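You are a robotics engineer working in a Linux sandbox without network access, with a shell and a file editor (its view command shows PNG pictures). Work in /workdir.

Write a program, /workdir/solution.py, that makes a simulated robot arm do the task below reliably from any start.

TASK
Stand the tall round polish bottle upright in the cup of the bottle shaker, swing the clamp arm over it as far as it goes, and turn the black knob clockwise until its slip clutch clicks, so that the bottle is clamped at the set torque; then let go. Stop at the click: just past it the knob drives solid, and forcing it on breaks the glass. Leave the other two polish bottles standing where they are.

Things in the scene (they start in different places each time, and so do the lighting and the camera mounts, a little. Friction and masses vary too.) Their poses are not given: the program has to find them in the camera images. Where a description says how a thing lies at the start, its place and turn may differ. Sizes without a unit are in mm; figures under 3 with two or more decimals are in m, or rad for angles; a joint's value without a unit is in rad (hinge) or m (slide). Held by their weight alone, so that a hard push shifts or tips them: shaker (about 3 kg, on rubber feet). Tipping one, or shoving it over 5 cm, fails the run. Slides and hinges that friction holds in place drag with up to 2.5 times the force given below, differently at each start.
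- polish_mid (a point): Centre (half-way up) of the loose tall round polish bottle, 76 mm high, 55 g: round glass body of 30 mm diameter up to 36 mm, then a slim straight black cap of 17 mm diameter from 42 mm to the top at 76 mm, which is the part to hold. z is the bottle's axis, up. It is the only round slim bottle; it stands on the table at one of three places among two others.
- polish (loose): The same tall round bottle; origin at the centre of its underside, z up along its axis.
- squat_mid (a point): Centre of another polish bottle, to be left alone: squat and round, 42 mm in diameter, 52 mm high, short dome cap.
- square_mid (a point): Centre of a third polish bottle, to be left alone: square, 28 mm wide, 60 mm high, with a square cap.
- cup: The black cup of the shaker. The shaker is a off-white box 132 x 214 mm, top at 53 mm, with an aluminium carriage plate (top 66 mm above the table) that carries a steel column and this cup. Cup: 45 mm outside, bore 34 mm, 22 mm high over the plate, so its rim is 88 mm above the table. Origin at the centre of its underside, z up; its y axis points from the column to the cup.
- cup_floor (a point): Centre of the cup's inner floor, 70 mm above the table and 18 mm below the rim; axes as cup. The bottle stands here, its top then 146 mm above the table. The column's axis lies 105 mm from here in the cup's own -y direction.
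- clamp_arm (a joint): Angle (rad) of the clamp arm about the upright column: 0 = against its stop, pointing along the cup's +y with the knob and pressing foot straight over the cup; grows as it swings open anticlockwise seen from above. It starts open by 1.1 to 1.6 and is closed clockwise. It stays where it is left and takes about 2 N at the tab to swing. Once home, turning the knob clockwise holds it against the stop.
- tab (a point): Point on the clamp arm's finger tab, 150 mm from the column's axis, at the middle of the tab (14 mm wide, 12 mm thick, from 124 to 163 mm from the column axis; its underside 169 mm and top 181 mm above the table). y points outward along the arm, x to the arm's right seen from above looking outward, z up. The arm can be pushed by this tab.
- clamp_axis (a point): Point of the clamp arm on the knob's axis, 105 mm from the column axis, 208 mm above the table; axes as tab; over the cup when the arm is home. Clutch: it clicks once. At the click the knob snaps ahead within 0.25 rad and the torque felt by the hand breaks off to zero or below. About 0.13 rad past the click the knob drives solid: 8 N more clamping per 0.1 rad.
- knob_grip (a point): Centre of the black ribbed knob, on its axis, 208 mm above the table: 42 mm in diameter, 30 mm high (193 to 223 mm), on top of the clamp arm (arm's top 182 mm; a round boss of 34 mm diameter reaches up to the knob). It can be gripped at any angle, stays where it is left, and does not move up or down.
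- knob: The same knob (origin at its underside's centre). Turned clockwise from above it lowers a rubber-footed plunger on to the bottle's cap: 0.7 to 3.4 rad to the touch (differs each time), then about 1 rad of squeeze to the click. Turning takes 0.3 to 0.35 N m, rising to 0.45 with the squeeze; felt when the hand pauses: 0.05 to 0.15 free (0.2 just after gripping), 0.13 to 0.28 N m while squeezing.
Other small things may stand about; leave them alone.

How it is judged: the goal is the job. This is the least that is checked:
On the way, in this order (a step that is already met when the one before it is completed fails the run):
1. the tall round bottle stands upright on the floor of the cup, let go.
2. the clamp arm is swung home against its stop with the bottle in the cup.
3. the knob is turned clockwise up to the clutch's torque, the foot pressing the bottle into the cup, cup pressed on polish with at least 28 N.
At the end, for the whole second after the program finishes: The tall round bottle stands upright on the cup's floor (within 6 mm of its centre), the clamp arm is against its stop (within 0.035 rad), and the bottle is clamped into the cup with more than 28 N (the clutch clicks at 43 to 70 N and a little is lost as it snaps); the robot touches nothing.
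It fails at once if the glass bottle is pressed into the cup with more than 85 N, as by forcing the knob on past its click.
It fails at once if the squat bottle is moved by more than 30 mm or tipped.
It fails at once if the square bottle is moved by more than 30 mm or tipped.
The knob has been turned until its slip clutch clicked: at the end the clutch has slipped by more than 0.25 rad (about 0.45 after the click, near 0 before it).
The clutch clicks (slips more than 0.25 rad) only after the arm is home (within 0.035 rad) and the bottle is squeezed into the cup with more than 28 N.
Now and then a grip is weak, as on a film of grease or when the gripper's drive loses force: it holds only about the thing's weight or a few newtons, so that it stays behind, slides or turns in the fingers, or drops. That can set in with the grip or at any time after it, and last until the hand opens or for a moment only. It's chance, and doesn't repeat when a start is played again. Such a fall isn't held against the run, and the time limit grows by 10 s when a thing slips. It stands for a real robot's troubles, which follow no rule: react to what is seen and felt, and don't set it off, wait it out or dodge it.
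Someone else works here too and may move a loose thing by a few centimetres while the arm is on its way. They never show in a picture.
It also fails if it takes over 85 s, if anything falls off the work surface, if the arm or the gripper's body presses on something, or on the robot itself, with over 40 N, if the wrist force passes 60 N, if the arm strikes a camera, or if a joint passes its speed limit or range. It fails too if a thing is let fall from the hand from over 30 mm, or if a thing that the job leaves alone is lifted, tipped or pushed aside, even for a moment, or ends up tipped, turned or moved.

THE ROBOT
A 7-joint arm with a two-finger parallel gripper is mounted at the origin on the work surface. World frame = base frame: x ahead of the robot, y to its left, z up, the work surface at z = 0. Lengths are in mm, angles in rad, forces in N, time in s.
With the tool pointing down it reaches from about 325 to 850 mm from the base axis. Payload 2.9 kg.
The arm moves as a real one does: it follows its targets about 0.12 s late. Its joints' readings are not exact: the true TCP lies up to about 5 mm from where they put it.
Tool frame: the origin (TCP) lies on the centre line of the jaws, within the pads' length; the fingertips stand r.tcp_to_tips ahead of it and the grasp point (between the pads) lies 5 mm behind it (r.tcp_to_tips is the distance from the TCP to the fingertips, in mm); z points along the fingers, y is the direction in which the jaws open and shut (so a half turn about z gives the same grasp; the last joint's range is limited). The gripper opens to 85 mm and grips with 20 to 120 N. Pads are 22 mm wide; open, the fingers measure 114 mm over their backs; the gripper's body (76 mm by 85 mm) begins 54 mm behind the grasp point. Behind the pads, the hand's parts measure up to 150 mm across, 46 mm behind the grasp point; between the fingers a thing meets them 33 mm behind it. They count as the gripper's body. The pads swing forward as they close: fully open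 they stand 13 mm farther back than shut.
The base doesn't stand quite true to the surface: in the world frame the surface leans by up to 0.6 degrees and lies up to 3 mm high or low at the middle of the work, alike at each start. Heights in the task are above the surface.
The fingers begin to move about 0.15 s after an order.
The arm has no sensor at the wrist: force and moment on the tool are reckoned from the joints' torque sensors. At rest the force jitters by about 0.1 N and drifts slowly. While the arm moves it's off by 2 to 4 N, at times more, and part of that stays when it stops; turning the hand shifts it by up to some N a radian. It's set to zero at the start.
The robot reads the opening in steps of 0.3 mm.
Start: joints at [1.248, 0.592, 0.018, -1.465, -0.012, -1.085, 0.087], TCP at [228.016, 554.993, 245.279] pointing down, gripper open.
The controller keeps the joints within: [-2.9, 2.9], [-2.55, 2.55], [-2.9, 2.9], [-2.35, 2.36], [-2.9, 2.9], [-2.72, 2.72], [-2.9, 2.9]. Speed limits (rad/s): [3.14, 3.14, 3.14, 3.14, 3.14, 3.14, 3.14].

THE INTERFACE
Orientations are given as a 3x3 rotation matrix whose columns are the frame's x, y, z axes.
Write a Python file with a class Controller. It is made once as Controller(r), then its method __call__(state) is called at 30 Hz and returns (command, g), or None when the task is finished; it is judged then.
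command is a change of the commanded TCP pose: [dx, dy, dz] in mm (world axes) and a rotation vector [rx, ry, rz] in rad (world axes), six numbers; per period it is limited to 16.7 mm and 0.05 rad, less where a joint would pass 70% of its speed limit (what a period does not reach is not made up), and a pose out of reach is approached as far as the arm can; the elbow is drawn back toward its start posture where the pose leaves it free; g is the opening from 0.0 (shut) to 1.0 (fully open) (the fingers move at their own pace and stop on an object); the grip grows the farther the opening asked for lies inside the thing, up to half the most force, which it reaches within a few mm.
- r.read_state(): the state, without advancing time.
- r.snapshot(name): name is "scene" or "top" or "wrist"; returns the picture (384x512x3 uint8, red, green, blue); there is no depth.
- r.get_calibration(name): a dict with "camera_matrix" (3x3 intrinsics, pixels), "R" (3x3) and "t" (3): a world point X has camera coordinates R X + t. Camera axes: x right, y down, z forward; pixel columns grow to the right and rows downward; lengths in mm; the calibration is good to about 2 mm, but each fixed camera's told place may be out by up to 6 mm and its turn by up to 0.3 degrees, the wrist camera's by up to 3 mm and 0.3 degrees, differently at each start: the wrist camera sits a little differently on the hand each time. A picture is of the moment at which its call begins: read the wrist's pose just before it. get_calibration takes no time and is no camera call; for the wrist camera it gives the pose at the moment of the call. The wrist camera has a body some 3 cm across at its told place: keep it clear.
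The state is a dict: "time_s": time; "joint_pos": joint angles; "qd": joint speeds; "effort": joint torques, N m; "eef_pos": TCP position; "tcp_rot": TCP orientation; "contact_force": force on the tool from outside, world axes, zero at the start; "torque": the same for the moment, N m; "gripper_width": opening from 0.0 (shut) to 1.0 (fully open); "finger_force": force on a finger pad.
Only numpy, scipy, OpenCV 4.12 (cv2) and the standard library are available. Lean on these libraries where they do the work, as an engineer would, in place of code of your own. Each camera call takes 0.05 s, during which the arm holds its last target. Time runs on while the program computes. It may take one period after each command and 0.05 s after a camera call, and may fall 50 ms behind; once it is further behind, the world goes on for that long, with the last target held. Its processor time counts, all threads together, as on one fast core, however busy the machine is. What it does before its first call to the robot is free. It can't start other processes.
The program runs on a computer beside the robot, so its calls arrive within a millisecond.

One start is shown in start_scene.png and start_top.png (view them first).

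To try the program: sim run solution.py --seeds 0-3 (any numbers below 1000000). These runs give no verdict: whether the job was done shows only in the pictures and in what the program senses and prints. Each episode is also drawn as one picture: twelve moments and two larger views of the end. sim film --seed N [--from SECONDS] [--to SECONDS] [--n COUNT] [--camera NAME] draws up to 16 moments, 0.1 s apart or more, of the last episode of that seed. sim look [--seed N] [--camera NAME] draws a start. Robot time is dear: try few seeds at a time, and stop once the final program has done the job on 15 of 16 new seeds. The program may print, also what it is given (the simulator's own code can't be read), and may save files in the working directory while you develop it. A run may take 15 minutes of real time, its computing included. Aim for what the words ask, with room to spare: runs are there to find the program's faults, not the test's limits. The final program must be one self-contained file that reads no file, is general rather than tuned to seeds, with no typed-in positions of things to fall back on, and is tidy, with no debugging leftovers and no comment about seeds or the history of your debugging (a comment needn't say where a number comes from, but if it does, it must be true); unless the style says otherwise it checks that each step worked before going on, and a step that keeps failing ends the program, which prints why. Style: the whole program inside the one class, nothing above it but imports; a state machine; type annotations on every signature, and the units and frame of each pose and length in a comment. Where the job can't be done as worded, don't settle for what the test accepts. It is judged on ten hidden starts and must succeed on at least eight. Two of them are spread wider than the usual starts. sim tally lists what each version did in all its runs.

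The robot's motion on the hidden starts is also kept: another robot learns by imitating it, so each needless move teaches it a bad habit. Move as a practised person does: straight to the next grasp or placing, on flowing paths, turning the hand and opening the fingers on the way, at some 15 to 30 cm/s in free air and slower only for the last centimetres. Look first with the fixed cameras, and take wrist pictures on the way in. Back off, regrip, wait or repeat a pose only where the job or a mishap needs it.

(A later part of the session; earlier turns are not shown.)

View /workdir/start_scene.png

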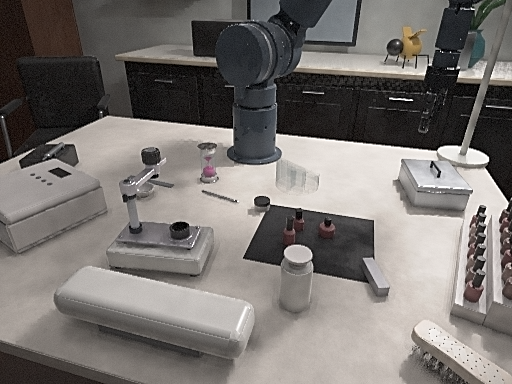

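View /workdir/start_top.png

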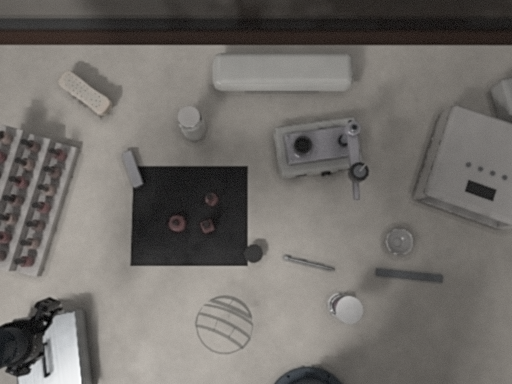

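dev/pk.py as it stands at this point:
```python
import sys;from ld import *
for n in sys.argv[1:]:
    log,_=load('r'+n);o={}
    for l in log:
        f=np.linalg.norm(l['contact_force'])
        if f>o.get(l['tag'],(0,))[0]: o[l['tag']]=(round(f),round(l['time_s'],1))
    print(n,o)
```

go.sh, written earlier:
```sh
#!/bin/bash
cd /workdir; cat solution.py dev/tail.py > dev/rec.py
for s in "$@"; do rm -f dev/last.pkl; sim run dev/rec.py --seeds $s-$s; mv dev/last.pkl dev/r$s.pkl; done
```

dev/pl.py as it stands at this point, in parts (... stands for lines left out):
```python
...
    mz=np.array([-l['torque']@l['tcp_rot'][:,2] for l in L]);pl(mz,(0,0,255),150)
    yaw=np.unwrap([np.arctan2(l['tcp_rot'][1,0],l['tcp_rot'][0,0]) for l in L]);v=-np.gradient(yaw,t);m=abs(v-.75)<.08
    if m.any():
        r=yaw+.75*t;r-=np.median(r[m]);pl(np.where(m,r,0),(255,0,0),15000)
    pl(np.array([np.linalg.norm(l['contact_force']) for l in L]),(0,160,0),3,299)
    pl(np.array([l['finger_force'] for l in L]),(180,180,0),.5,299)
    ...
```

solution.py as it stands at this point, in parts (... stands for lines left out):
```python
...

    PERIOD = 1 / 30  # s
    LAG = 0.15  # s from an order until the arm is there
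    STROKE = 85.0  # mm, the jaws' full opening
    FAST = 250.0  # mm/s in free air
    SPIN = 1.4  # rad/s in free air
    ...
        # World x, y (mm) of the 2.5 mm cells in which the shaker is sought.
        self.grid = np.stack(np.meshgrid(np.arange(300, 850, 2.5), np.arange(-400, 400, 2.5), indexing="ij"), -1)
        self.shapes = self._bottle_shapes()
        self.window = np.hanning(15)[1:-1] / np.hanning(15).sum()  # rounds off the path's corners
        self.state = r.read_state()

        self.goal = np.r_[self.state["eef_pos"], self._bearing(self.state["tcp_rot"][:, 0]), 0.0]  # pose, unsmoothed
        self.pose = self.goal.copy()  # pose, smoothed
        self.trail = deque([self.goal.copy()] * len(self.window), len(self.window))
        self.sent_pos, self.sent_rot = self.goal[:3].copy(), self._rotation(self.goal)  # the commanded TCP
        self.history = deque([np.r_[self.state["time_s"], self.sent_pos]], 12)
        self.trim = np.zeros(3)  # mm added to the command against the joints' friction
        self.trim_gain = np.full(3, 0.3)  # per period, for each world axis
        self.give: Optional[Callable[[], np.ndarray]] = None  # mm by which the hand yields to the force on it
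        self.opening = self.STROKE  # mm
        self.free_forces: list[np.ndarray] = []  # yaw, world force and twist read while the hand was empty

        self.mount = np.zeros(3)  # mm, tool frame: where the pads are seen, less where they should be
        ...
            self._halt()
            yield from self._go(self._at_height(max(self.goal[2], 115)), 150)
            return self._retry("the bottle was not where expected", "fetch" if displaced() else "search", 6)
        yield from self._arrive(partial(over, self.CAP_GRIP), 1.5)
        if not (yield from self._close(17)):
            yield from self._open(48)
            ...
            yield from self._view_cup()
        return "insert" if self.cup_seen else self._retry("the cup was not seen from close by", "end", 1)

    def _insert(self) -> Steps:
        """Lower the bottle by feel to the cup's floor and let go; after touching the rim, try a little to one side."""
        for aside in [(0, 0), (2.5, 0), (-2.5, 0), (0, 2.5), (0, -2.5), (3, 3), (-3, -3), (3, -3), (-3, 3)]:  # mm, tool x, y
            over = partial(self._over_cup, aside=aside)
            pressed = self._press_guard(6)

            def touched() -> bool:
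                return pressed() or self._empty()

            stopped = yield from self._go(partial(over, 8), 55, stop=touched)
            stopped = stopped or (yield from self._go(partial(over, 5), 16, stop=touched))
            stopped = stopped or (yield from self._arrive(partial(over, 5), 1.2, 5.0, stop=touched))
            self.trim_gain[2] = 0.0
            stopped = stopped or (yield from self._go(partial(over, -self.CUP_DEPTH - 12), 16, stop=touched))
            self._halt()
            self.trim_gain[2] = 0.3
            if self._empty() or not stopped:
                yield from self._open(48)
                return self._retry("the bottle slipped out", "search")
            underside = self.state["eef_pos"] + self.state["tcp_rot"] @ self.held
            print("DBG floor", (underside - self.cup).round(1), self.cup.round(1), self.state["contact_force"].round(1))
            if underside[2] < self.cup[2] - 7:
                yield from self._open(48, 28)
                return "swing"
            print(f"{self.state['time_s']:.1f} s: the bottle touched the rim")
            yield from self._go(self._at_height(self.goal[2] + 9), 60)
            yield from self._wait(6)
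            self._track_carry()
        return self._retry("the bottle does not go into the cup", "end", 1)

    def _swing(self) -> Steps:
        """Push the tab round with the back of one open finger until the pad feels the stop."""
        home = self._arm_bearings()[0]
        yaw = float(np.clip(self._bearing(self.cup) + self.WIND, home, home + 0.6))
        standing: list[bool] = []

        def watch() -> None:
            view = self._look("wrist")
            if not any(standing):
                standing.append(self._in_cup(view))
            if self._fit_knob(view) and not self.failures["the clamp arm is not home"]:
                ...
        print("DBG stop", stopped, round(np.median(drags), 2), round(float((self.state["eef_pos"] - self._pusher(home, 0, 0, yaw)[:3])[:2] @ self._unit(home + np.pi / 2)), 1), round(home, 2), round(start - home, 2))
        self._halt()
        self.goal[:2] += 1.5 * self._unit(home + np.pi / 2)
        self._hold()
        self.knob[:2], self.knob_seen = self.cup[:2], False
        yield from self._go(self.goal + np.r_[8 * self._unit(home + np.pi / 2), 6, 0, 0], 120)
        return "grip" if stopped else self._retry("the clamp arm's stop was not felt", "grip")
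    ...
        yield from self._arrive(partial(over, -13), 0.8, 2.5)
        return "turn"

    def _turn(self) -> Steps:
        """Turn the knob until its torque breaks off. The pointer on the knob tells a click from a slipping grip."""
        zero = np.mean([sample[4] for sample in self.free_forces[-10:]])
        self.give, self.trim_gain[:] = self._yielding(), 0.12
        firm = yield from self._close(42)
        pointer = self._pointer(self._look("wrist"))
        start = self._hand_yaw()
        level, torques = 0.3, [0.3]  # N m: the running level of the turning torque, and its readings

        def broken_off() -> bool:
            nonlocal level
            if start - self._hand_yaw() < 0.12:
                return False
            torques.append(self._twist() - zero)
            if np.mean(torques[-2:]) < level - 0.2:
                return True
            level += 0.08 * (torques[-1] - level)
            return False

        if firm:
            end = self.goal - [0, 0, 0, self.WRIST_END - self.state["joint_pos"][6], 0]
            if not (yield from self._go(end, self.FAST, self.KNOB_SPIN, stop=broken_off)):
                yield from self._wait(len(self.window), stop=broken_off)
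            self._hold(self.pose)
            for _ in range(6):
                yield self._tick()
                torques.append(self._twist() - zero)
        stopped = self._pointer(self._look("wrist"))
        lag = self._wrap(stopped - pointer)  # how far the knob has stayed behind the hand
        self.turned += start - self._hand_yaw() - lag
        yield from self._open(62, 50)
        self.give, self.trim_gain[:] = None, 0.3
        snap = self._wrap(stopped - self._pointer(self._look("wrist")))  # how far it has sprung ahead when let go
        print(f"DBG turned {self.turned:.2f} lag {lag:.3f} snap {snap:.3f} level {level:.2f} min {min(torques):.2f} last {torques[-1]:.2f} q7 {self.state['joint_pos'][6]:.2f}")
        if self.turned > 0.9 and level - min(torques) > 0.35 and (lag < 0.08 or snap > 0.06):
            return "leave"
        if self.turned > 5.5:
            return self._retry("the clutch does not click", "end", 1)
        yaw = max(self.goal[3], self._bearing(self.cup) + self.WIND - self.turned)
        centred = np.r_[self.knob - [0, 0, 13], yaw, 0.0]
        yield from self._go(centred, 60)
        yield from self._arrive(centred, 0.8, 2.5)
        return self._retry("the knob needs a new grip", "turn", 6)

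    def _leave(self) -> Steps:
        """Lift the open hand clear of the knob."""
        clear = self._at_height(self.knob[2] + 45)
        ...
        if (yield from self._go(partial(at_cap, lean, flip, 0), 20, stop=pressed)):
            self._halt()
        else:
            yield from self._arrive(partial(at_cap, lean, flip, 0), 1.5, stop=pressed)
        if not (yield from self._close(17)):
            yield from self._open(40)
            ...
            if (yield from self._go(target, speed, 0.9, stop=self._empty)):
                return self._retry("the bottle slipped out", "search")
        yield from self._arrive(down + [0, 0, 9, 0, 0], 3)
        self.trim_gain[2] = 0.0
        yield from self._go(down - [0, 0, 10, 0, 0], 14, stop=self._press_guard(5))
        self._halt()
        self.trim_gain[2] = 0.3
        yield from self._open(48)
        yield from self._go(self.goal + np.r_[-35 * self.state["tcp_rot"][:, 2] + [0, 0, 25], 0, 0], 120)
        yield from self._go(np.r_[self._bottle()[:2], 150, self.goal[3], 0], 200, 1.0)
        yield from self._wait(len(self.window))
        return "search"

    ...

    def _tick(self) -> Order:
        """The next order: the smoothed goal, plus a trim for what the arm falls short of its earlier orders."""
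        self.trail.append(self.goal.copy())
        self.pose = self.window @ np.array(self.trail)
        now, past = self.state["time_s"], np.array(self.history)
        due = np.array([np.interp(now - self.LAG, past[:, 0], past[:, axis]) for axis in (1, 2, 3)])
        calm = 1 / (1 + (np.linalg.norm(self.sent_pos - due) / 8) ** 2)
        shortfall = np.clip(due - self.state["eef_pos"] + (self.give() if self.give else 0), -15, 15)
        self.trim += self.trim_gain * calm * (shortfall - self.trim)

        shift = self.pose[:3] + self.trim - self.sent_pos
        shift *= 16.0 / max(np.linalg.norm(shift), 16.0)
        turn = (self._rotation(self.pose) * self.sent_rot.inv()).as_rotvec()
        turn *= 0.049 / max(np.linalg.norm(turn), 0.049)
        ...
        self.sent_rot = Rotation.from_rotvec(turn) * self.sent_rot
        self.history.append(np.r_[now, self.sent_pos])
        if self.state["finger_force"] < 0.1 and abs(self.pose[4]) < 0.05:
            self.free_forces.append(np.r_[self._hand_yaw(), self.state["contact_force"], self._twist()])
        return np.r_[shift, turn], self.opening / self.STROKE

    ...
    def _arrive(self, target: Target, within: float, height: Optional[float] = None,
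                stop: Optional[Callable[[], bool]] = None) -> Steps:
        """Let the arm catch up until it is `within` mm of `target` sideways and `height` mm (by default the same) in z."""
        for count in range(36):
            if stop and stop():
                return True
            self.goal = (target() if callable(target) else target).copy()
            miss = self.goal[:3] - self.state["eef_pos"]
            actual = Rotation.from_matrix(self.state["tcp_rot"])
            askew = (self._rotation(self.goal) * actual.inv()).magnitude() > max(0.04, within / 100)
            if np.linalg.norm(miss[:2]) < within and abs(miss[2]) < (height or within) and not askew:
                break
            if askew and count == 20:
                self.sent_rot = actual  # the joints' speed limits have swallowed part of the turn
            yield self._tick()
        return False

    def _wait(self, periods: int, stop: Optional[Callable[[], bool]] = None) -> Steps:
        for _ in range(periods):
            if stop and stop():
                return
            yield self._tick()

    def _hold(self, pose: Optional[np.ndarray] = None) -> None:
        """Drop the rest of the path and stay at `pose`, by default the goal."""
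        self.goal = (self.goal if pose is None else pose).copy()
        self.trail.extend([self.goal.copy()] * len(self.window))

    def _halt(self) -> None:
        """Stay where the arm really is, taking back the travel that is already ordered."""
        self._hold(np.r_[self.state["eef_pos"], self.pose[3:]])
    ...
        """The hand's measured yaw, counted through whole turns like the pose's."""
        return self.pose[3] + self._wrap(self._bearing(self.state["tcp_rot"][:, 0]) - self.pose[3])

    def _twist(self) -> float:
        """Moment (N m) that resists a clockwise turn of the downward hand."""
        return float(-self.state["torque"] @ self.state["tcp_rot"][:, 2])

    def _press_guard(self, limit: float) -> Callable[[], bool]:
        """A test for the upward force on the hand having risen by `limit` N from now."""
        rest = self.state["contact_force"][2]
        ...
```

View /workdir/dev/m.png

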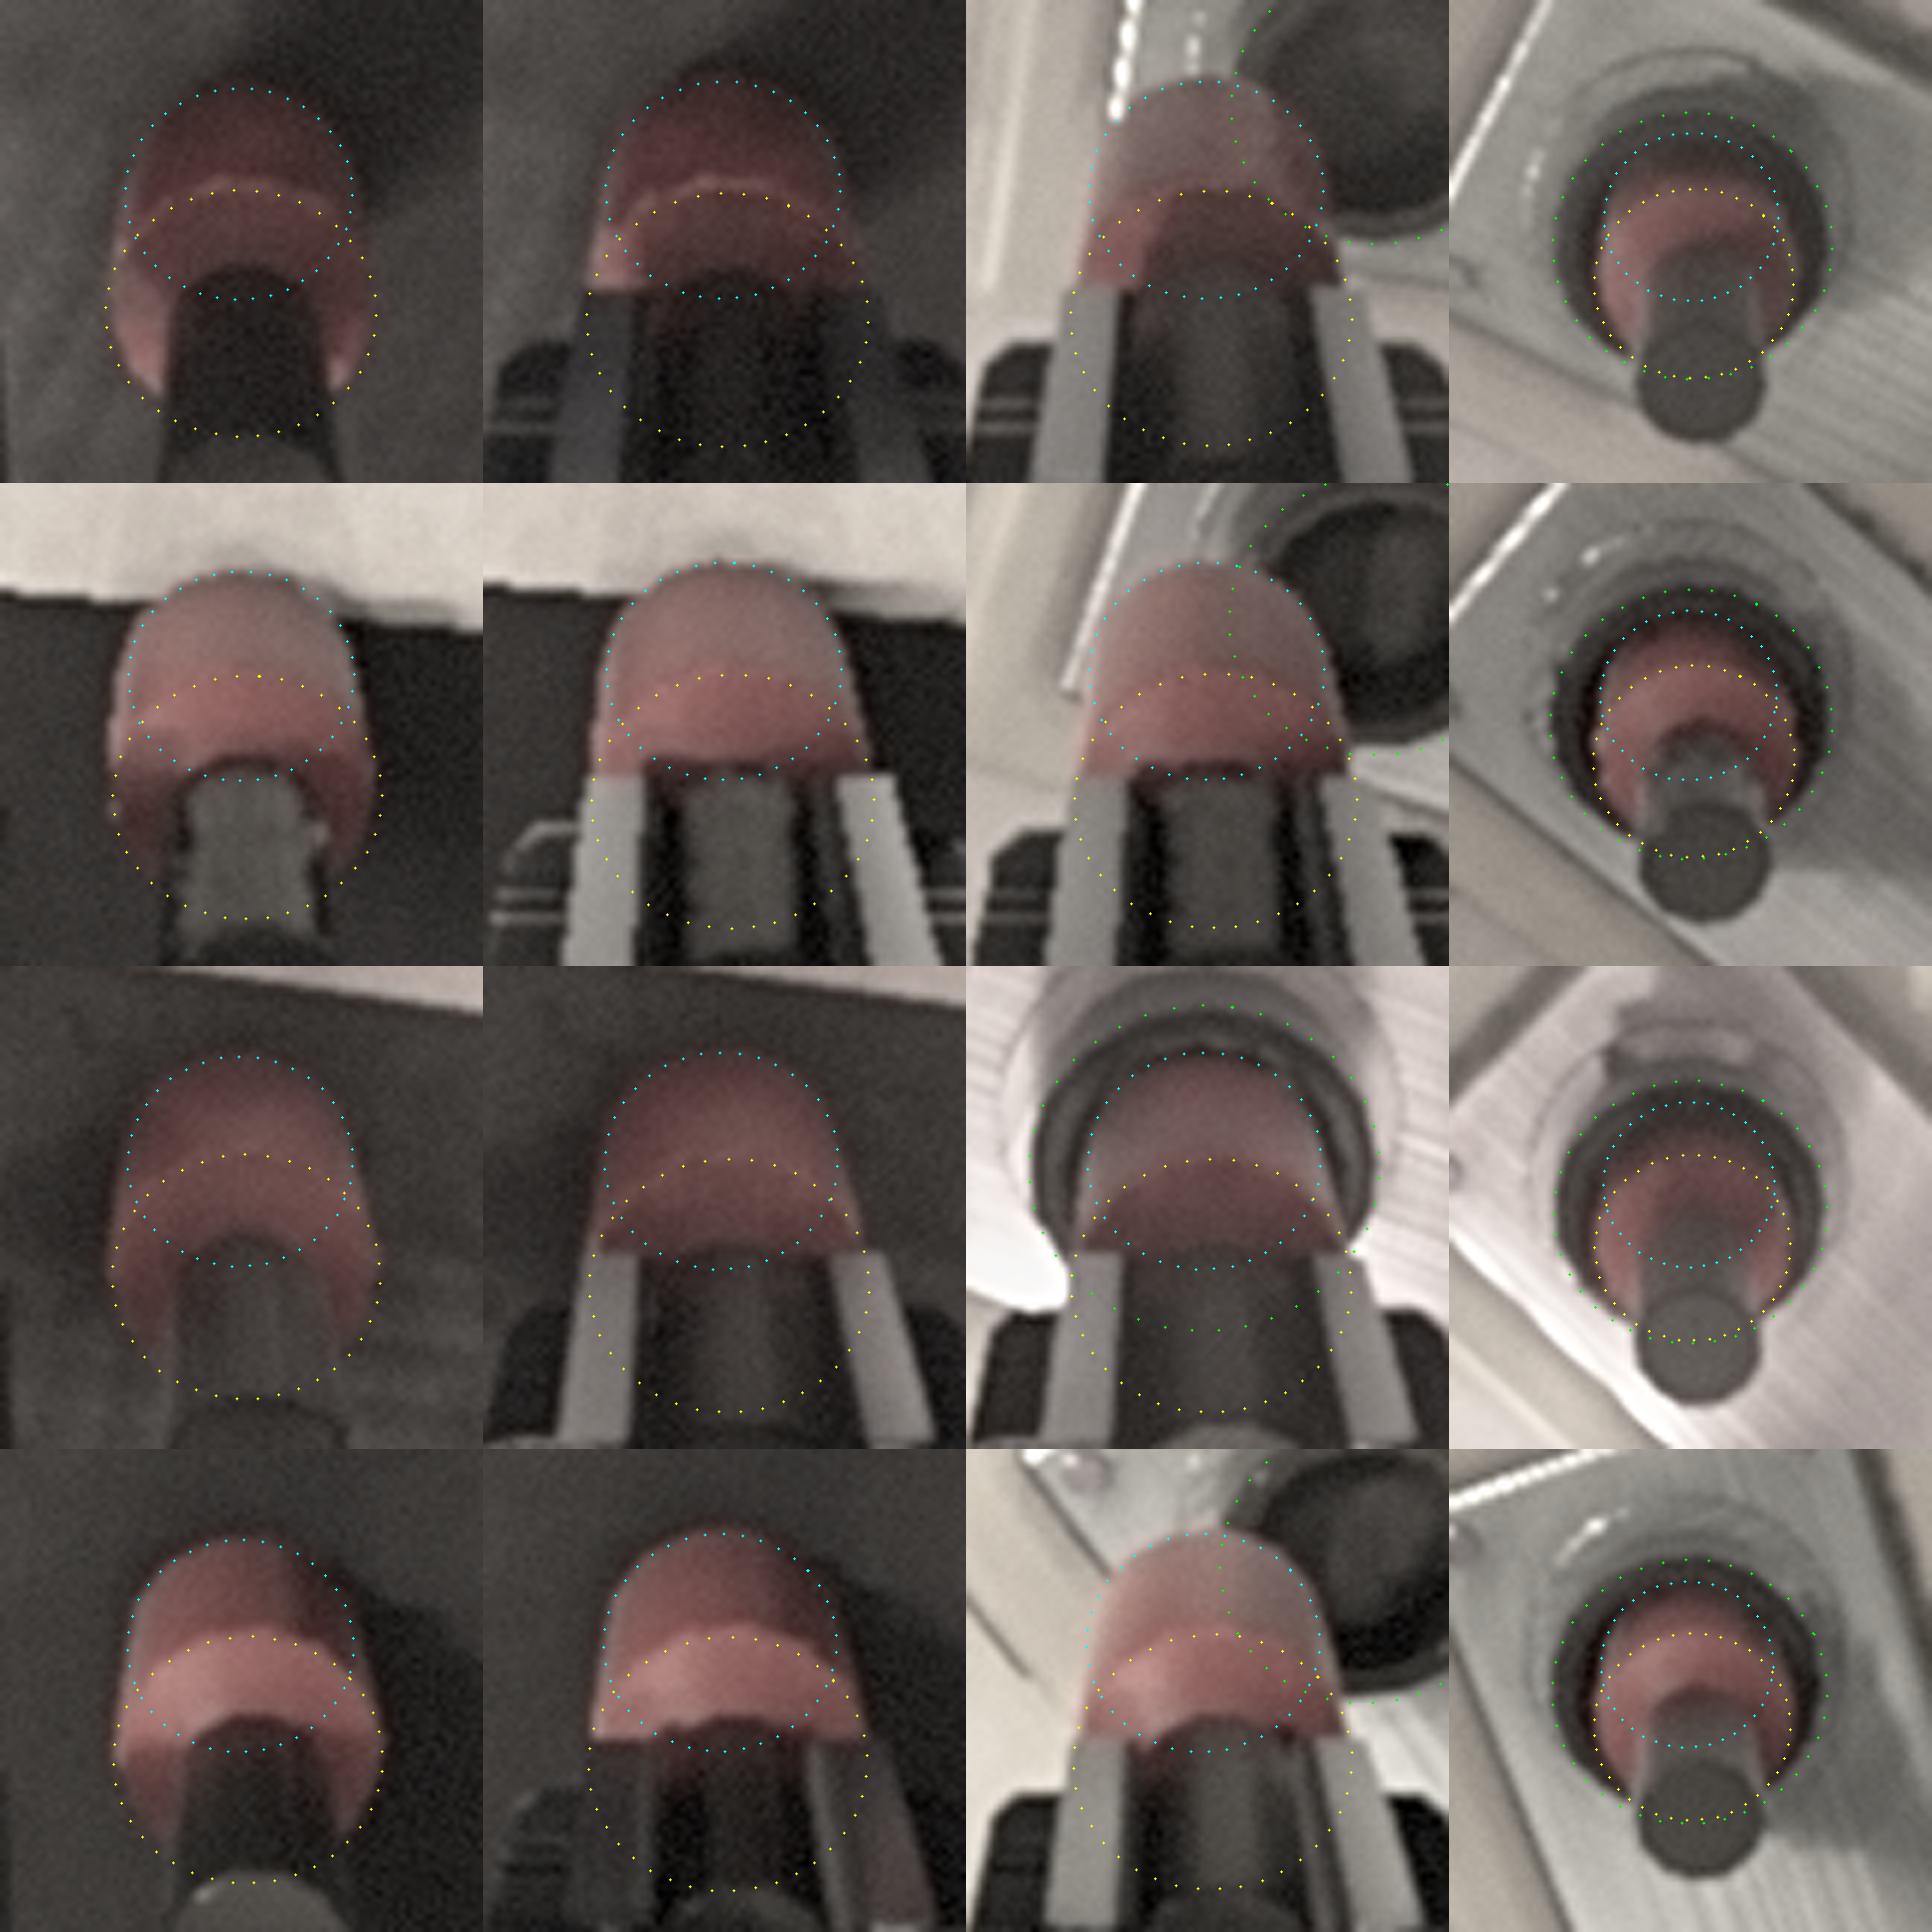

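```bash
cd /workdir; python3 - <<'E'
s=open('solution.py').read()
def rep(a,b):
    global s
    assert s.count(a)>=1,a
    s=s.replace(a,b)
def sect(a,b,new):
    global s
    i=s.index(a);j=s.index(b,i);s=s[:i]+new+s[j:]
sect('    def _turn(','    def _leave(','''    def _turn(self) -> Steps:
        """Turn the knob until its torque breaks off, and let go. The knob's pointer tells a click from a slipping grip."""
        self.give, self.trim_gain = self._yielding(), 0.12
        firm = yield from self._close(42)
        gripped, start = self._pointer(self._look("wrist")), self._hand_yaw()
        unloaded = self._unload_guard()

        def weak() -> bool:
            return self.state["finger_force"] < 15

        def finished() -> bool:
            return unloaded() or weak()

        broke_off = False
        if firm:
            self._hold(smoothing=5)
            end = self.goal - [0, 0, 0, self.WRIST_END - self.state["joint_pos"][6], 0]
            broke_off = (yield from self._go(end, self.FAST, self.KNOB_SPIN, stop=finished)) and not weak()
            self._hold(self.pose)
            yield self._tick()
        stopped = self._pointer(self._look("wrist"))
        yield from self._open(62, 50)
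        self.give, self.trim_gain = None, 0.3
        released = self._pointer(self._look("wrist"))

        # Once let go, the knob springs ahead of the hand if the clutch has clicked, and back if it has not.
        snap, ahead = self._wrap(stopped - released), self._wrap(gripped - released)
        self.turned += start - self._hand_yaw() + ahead
        print(f"DBG turned {self.turned:.2f} {broke_off} snap {snap:.3f} ahead {ahead:.3f} q7 {self.state['joint_pos'][6]:.2f}")
        if firm and self.turned > 0.9 and (snap > 0.05 or ahead > (-0.02 if broke_off else 0.05)):
            return "leave"
        if self.turned > 5.5:
            return self._retry("the clutch does not click", "end", 1)
        yaw = max(self.goal[3], self._bearing(self.cup) + self.WIND - self.turned)
        centred = np.r_[self.knob - [0, 0, 13], yaw, 0.0]
        yield from self._go(centred, 60)
        yield from self._arrive(centred, 0.8, 3)
        return self._retry("the knob needs a new grip", "turn", 6)

''')
sect('    def _twist(','    def _press_guard(','''    def _unload_guard(self) -> Callable[[], bool]:
        """A test for the torque on the steadily turning hand having broken off.

        The moment reading can be as noisy as the click is large. But the wrist gives a little under its load, and so
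        the hand leaps ahead of its steady turn by a few mrad, which the joints' readings show cleanly.
        """
        track: deque[tuple[float, float]] = deque(maxlen=3)  # time and yaw

        def unloaded() -> bool:
            track.append((self.state["time_s"], self._hand_yaw()))
            elapsed, turned = np.subtract(track[-1], track[0])
            return -turned - self.KNOB_SPIN * elapsed > 0.001
        return unloaded

''')
rep(', self.state["contact_force"], self._twist()]',', self.state["contact_force"]]');rep('# yaw, world force and twist read','# yaw and world force read')
sect('    def _insert(','    def _swing(','''    def _insert(self) -> Steps:
        """Lower the bottle by feel to the cup's floor and let go; if it meets the rim, try again a little to one side."""
        aside = np.zeros(2)  # mm, world x and y

        def over(height: float) -> np.ndarray:
            return self._over_cup(height) + np.r_[aside, 0, 0, 0]

        def touched() -> bool:
            return pressed() or self._empty()

        for attempt in range(9):
            pressed = self._press_guard(6)
            stopped = yield from self._go(partial(over, 9), 55, stop=touched)
            stopped = stopped or (yield from self._go(partial(over, 5), 16, stop=touched))
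            stopped = stopped or (yield from self._arrive(partial(over, 5), 1.3, 6, stop=touched))
            free = self.state["contact_force"]
            stopped = stopped or (yield from self._go(partial(over, -self.CUP_DEPTH - 12), 16, stop=touched))
            self._halt()
            if self._empty() or not stopped:
                yield from self._open(48)
                return self._retry("the bottle slipped out", "search")
            underside = self.state["eef_pos"] + self.state["tcp_rot"] @ self.held
            print("DBG floor", (underside - self.cup).round(1), self.cup.round(1), (self.state["contact_force"] - free).round(1))
            if underside[2] < self.cup[2] - 7:
                yield from self._open(48, 28)
                return "swing"
            print(f"{self.state['time_s']:.1f} s: the bottle touched the rim")
            push = (self.state["contact_force"] - free)[:2]  # the rim's rounded edge pushes toward the cup's centre
            if attempt == 0 and np.linalg.norm(push) > 1.5:
                aside[:] = 2.0 * push / np.linalg.norm(push)
            else:
                aside[:] = (2.0 + 0.35 * attempt) * self._unit(self.carry_yaw + np.pi + 2.4 * attempt)
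            clear = self._at_height(self.goal[2] + 7)
            yield from self._go(clear, 40)
            yield from self._arrive(clear, 3)
            self._track_carry()
        return self._retry("the bottle does not go into the cup", "end", 1)

''')
rep('''        self.trim_gain[2] = 0.0
''','');rep('''        self.trim_gain[2] = 0.3
''','')
rep('self.trim_gain = np.full(3, 0.3)  # per period, for each world axis','self.trim_gain = 0.3  # per period\n        self.sinking = False  # whether the path last led downward')
rep('''        self.trail.append(self.goal.copy())
        self.pose = self.window @ np.array(self.trail)
''','''        self.trail.append(self.goal.copy())
        pose = self.window @ np.array(self.trail)
        if abs(pose[2] - self.pose[2]) > 0.05:
            self.sinking = pose[2] < self.pose[2]
        self.pose = pose
''')
rep('''        self.trim += self.trim_gain * calm * (shortfall - self.trim)

        shift = self.pose[:3] + self.trim - self.sent_pos
''','''        self.trim += np.clip(self.trim_gain * calm * (shortfall - self.trim), -0.6, 0.6)

        shift = self.pose[:3] + self.trim - self.sent_pos
        if self.sinking and not self.give and 0 < shift[2] < 3:
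            shift[2] = 0.0  # backing up in a descent would make the joints stick twice
''')
sect('    def _hold(','    def _halt(','''    def _hold(self, pose: Optional[np.ndarray] = None, smoothing: int = SMOOTHING) -> None:
        """Drop the rest of the path and stay at `pose`, by default the goal. New paths are smoothed over so many periods."""
        self.goal = (self.goal if pose is None else pose).copy()
        self.trail = deque([self.goal.copy()] * smoothing, smoothing)
        self.window = np.hanning(smoothing + 2)[1:-1] / np.hanning(smoothing + 2).sum()

''')
rep('''        self.window = np.hanning(15)[1:-1] / np.hanning(15).sum()  # rounds off the path's corners
''','')
rep('''        self.trail = deque([self.goal.copy()] * len(self.window), len(self.window))
''','''        self._hold()
''')
rep('''    STROKE = 85.0''','''    SMOOTHING = 13  # periods over which the path's corners are rounded off
    STROKE = 85.0''')
rep('self._wait(len(self.window))','self._wait(self.SMOOTHING)')
sect('    def _wait(','    def _hold(','''    def _wait(self, periods: int) -> Steps:
        for _ in range(periods):
            yield self._tick()

''')
rep('''        for count in range(36):
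            if stop and stop():''','''        before = np.zeros(3)
        for count in range(40):
            if stop and stop():''')
rep('''            if np.linalg.norm(miss[:2]) < within and abs(miss[2]) < (height or within) and not askew:
                break
''','''            drift = 3 * (miss - before)[:2] if count else np.zeros(2)  # mm in the next three periods
            if max(np.linalg.norm(miss[:2]), np.linalg.norm(miss[:2] + drift)) < within and abs(miss[2]) < (height or within) \\
                    and not askew and (count or within > 2):
                break
            before = miss
''')
rep('self._arrive(partial(over, self.CAP_GRIP), 1.5)','self._arrive(partial(over, self.CAP_GRIP), 1.5, 3.5)')
rep('0.8, 2.5)','0.8, 3.5)');rep('0.8, 3)','0.8, 3.5)')
rep('''self._arrive(partial(at_cap, lean, flip, 0), 1.5, stop''','''self._arrive(partial(at_cap, lean, flip, 0), 1.5, 3, stop''')
open('solution.py','w').write(s)
E
python3 - <<'E'
import re
s=open('/workdir/dev/pl.py').read()
s=s.replace("r=yaw+.75*t;r-=np.median(r[m]);pl(np.where(m,r,0),(255,0,0),15000)","r=np.r_[0,0,yaw[:-2]-yaw[2:]-.75*(t[2:]-t[:-2])];pl(np.clip(r,-.004,1),(255,0,0),30000)")
open('/workdir/dev/pl.py','w').write(s)
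E
dev/go.sh 4 5 6 7 > dev/o.txt; cat > dev/sum.sh <<'E'
grep -v "DBG  circle\|DBG  bottle\|DBG  cup\|1 run\|printed\|mount\|DBG bottles\|drawn" dev/o.txt | sed 's/(forces smoothed.*limit)//'
E
sh dev/sum.sh; python3 dev/pk.py 4 5 6 7; python3 dev/pl.py 4 5 6 7
```

View /workdir/dev/m.png

```text
seed 4: ran (38.43 s, 0.16 s of it while the program computed)
  peaks : {'wrist_N': 44.58, 'joint_speed': 0.45}
    DBG shaker [605.   97.5  88. ] [482.5  37.5 223. ] 1.7646136 (1.3192597989336843, 2.7332349971578953)
    DBG  held [-0.25  0.5 ] -0.9 0.014 [ 0.4 -0.  61.6]
    DBG  held [-0.5  -0.25] -0.9 0.001 [ 0.4 -0.  61.6]
    DBG floor [ 1.1 -0.5 -0. ] [612.1  97.8  86.4] [-6.4  1.3 34.5]
    8.6 s: the bottle touched the rim
    DBG  held [-0.25  0.5 ] -0.9 0.014 [ 0.4 -0.  61.6]
    DBG floor [-1.7  1.7  0.1] [612.1  97.8  86.4] [-3.4 -0.4 21.2]
    11.2 s: the bottle touched the rim
    DBG  held [-0.25  0.75] -1.0 0.019 [ 0.4 -0.  61.6]
    DBG floor [ 2.7 -1.   0.5] [612.1  97.8  86.4] [-0.1  1.  18.9]
    13.0 s: the bottle touched the rim
    DBG  held [-0.25  0.5 ] -0.9 0.014 [ 0.4 -0.  61.6]
    DBG floor [-1.4  1.8  0.4] [612.1  97.8  86.4] [-1.  -0.  10.1]
    15.2 s: the bottle touched the rim
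    DBG  held [-0.25  0.5 ] -0.9 0.014 [ 0.4 -0.  61.6]
    DBG floor [-2.8 -3.6  0.7] [612.1  97.8  86.4] [0. 0. 0.]
    17.2 s: the bottle touched the rim
    DBG  held [-0.25  0.75] -1.0 0.019 [ 0.4 -0.  61.6]
    DBG floor [2.7 1.5 0.6] [612.1  97.8  86.4] [ 1.4 -2.4  9.9]
    19.2 s: the bottle touched the rim
    DBG  held [-0.25  0.5 ] -0.9 0.014 [ 0.4 -0.  61.6]
    DBG floor [ -3.2   1.5 -13.7] [612.1  97.8  86.4] [ 1.6 -9.   3.5]
    DBG  in cup 0.87 [-2.1 -0.3  0. ]
    DBG stop True 1.76 0.1 1.3 1.43
    DBG home 0.013
    DBG turned 3.25 True snap 0.188 ahead 0.178 q7 1.18
    done: the clutch clicked after 3.2 rad
seed 5: ran (21.7 s, 0.08 s of it while the program computed)
  peaks : {'wrist_N': 15.21, 'joint_speed': 0.32}
    DBG shaker [605.  95.  88.] [502.5  50.  223. ] 1.4569438 (1.4222697657848928, 2.5467013143626267)
    DBG  held [1.25 0.5 ] 2.4 -0.004 [ 0.5  0.  64.2]
    DBG  held [ 2.   -0.75] 5.9 -0.039 [ 0.5  0.  64.2]
    DBG floor [  0.1   0.  -14.9] [608.6  96.5  86.9] [-2.2  1.7 11.3]
    DBG  in cup 0.89 [ 0. -0.  0.]
    DBG stop True 2.13 1.3 1.43 1.14
    DBG home 0.018
    DBG turned 3.17 True snap 0.193 ahead 0.171 q7 1.12
    done: the clutch clicked after 3.2 rad
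seed 6: ran (26.68 s, 0.17 s of it while the program computed)
  peaks : {'wrist_N': 30.55, 'joint_speed': 0.15}
    DBG shaker [580.   67.5  88. ] [465. -30. 223.] 1.2613257 (1.4731784999644857, 3.0748754356968044)
    DBG  held [1.5  0.25] 3.0 -0.012 [-0.6 -0.  63.8]
    DBG  held [ 1.   -0.25] 2.4 -0.017 [-0.6 -0.  63.8]
    DBG  held [1.25 0.  ] 2.7 -0.015 [-0.6 -0.  63.8]
    DBG floor [ 1.2 -0.4  2.6] [582.6  70.5  86.2] [-1.4  0.9 10.4]
    7.0 s: the bottle touched the rim
    DBG  held [0.75 1.  ] 0.7 0.013 [-0.6 -0.  63.8]
    DBG floor [-2.6  2.2  2.7] [582.6  70.5  86.2] [0. 0. 0.]
    8.8 s: the bottle touched the rim
    DBG  held [0.5  1.25] 0.0 0.021 [-0.6 -0.  63.8]
    DBG floor [ 3.7 -0.6  3. ] [582.6  70.5  86.2] [-2.3  1.4  7. ]
    10.5 s: the bottle touched the rim
    DBG  held [0.75 1.  ] 0.7 0.013 [-0.6 -0.  63.8]
    DBG floor [-2.5  2.9  2.8] [582.6  70.5  86.2] [-0.2 -1.9  9.4]
    12.3 s: the bottle touched the rim
    DBG  held [0.75 1.  ] 0.7 0.013 [-0.6 -0.  63.8]
    DBG floor [-1.8 -3.7  2.9] [582.6  70.5  86.2] [0. 0. 0.]
    14.0 s: the bottle touched the rim
    DBG  held [0.5 1. ] 0.2 0.016 [-0.6 -0.  63.8]
    DBG floor [1.7 1.7 0.5] [582.6  70.5  86.2] [-4.  -4.5  6.5]
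    16.4 s: the bottle touched the rim
    DBG  held [1.25 1.  ] 1.8 0.007 [-0.6 -0.  63.8]
    DBG floor [-4.5  1.3  2.7] [582.6  70.5  86.2] [0. 0. 0.]
    19.2 s: the bottle touched the rim
    DBG  held [0.75 1.  ] 0.7 0.013 [-0.6 -0.  63.8]
    DBG floor [ 2.6 -3.5  3.1] [582.6  70.5  86.2] [-0.8  2.3  6.1]
    22.1 s: the bottle touched the rim
    DBG  held [0.75 1.  ] 0.7 0.013 [-0.6 -0.  63.8]
    DBG floor [-0.9  3.4  2.7] [582.6  70.5  86.2] [-1.2 -2.2 14. ]
    23.9 s: the bottle touched the rim
    DBG  held [1. 1.] 1.3 0.01 [-0.6 -0.  63.8]
    25.3 s: the bottle does not go into the cup; giving up
seed 7: ran (21.22 s, 0.17 s of it while the program computed)
  peaks : {'wrist_N': 21.59, 'joint_speed': 0.29}
    DBG shaker [677.5 -40.   88. ] [570. -95. 223.] 1.247548 (1.4310822133084848, 2.6563236476071665)
    DBG  held [ 1.25 -0.5 ] 3.3 -0.026 [-2.9 -0.  64.8]
    DBG  held [ 1.  -0.5] 2.7 -0.023 [-2.9 -0.  64.8]
    DBG floor [  0.1  -0.8 -15. ] [685.2 -39.2  87.7] [-2.   1.   6.4]
    DBG  in cup 0.91 [ 0. -0.  0.]
    DBG stop True 1.81 2.7 1.39 1.26
    DBG home 0.018
    DBG turned 1.80 True snap 0.158 ahead 0.127 q7 -0.11
    done: the clutch clicked after 1.8 rad
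4 {'fetch': (5, 2.5), 'carry': (11, 4.0), 'insert': (47, 8.7), 'swing': (11, 28.4), 'grip': (12, 28.4), 'turn': (26, 32.2), 'leave': (6, 36.7), 'end': (5, 37.1)}
5 {'fetch': (4, 2.5), 'carry': (8, 3.7), 'insert': (15, 7.9), 'swing': (10, 11.5), 'grip': (11, 12.6), 'turn': (16, 15.7), 'leave': (5, 20.0), 'end': (4, 20.4)}
6 {'fetch': (5, 0.9), 'carry': (11, 3.6), 'insert': (33, 22.1), 'end': (1, 25.3)}
7 {'fetch': (5, 0.9), 'carry': (23, 4.7), 'insert': (14, 9.0), 'swing': (9, 11.9), 'grip': (9, 13.7), 'turn': (17, 16.9), 'leave': (4, 19.5), 'end': (2, 19.9)}
Traceback (most recent call last):
  File "/workdir/dev/pl.py", line 4, in <module>
    log,_=load('r'+n);L=[l for l in log if l['tag'] in('turn','leave')];t=np.array([l['time_s'] for l in L]);t-=t[0]
                                                                                                                ~^^^
IndexError: index 0 is out of bounds for axis 0 with size 0
```

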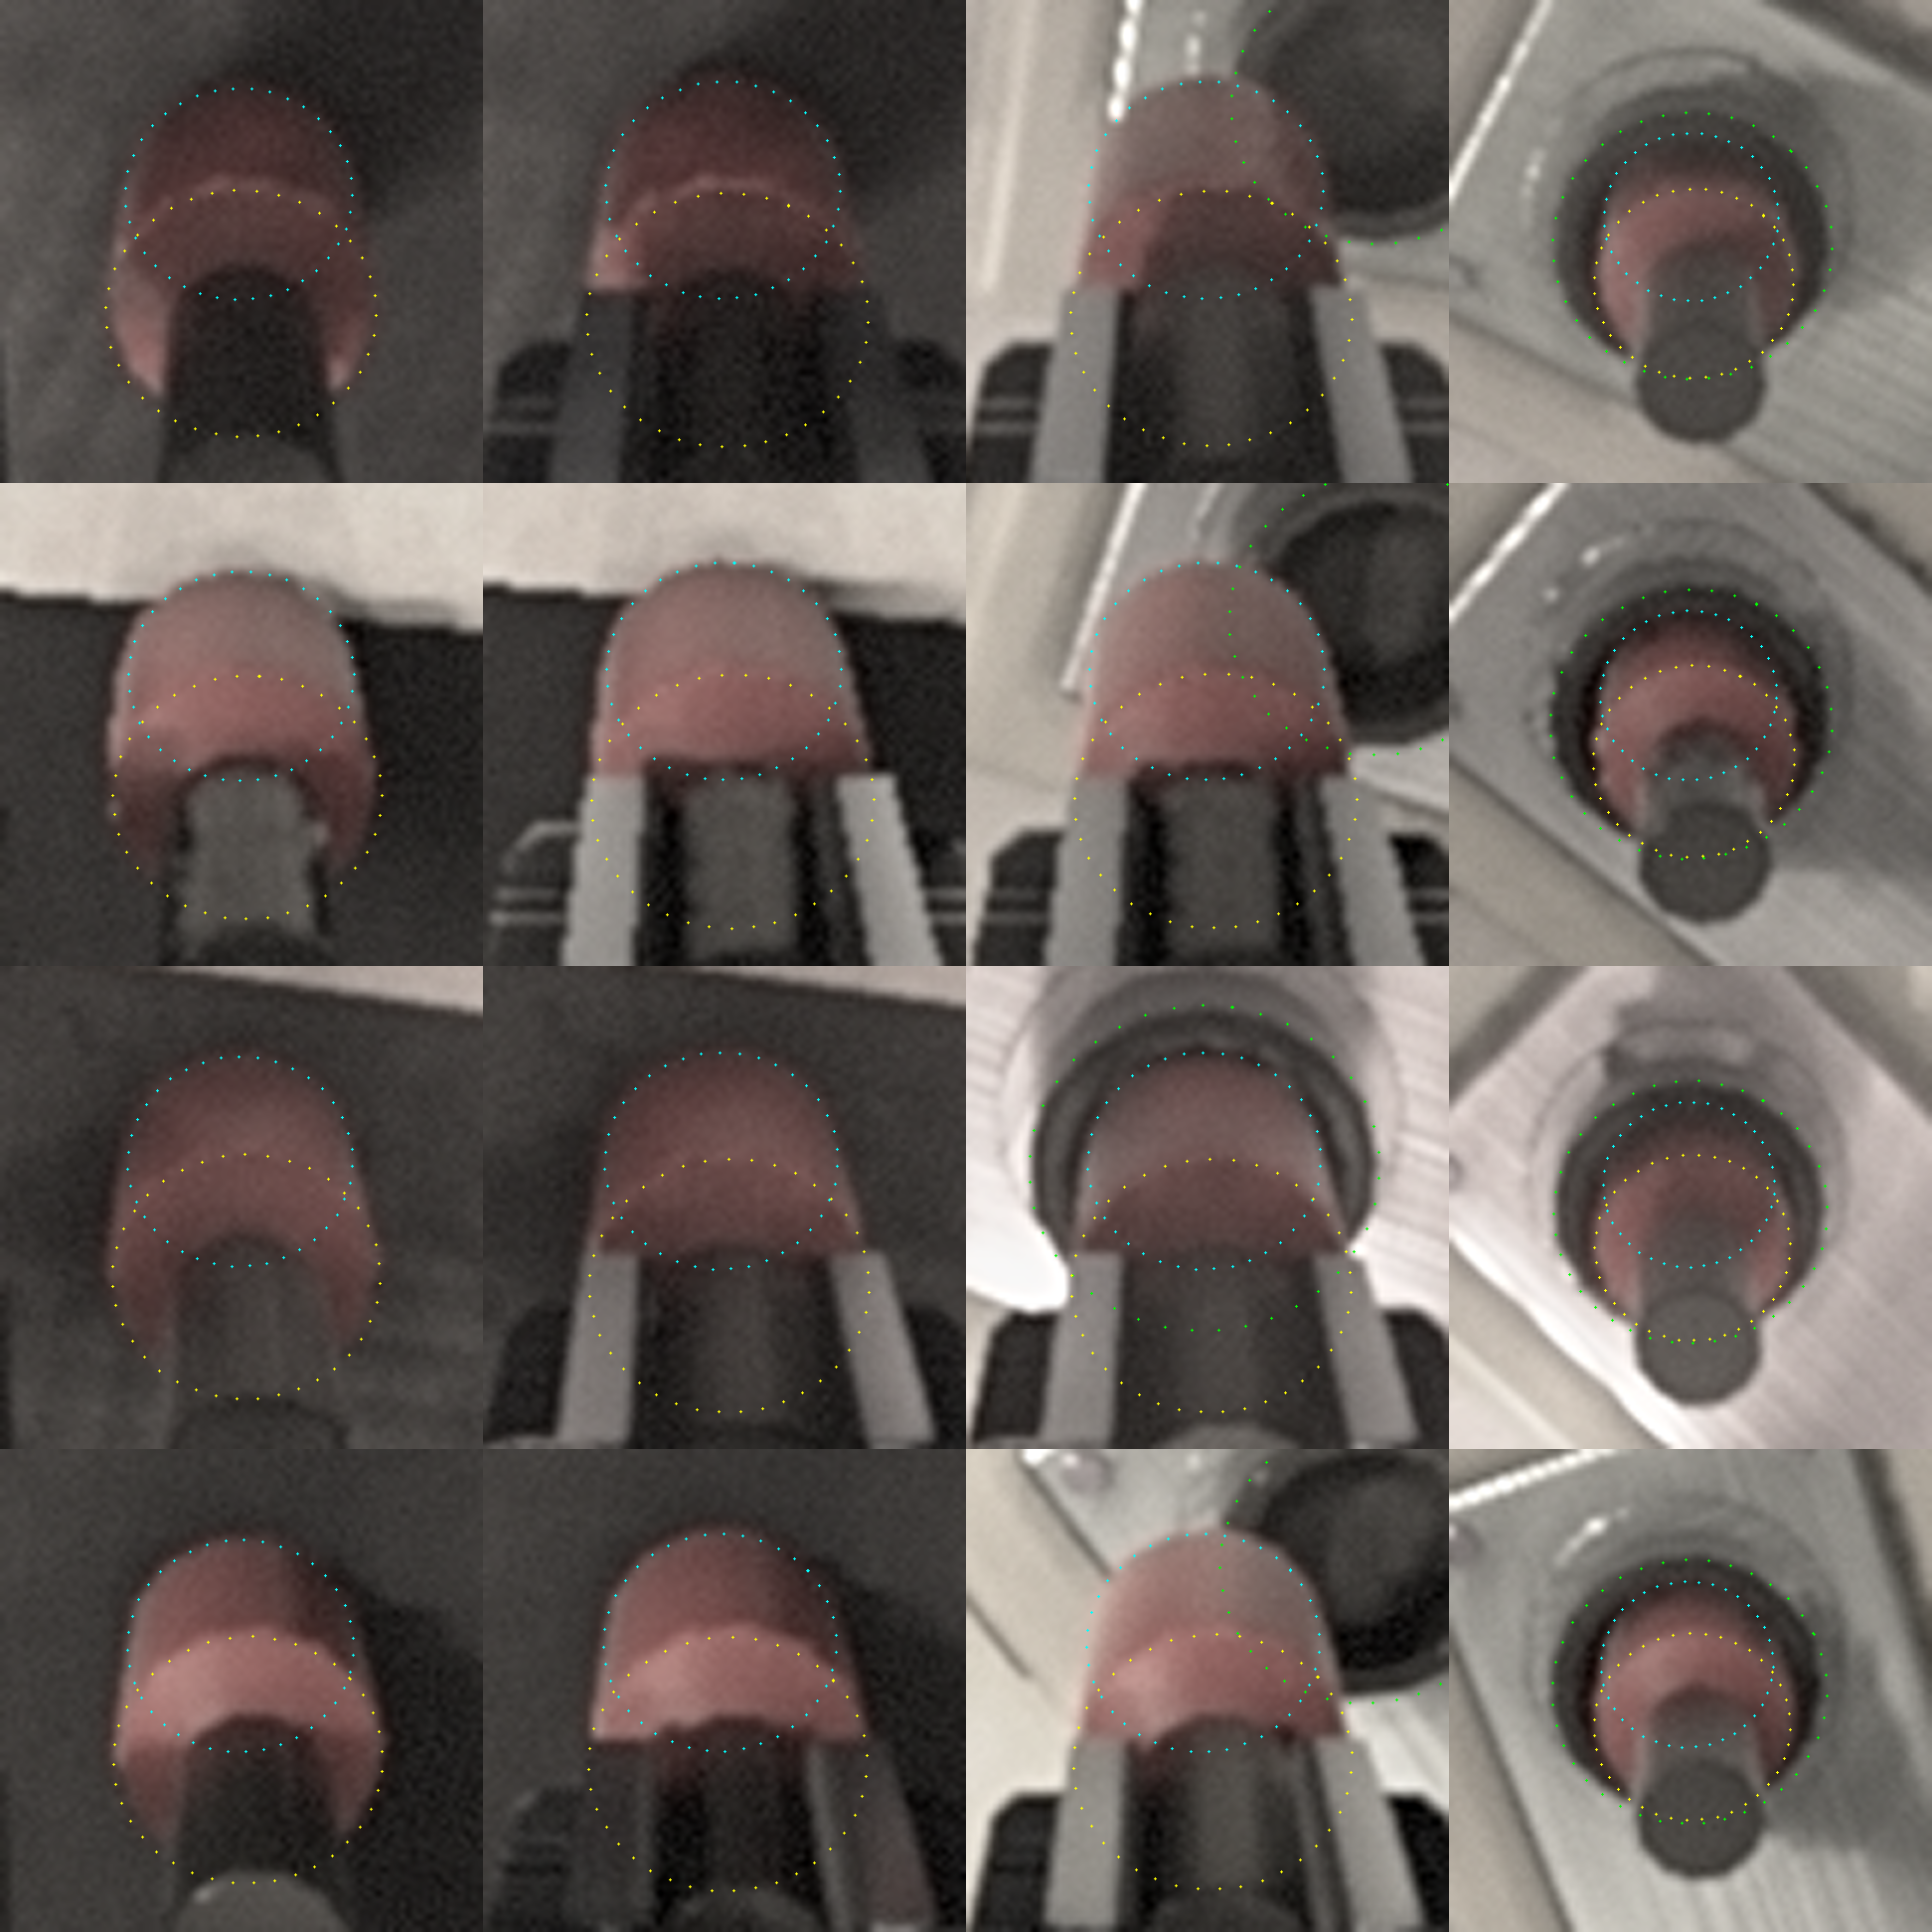

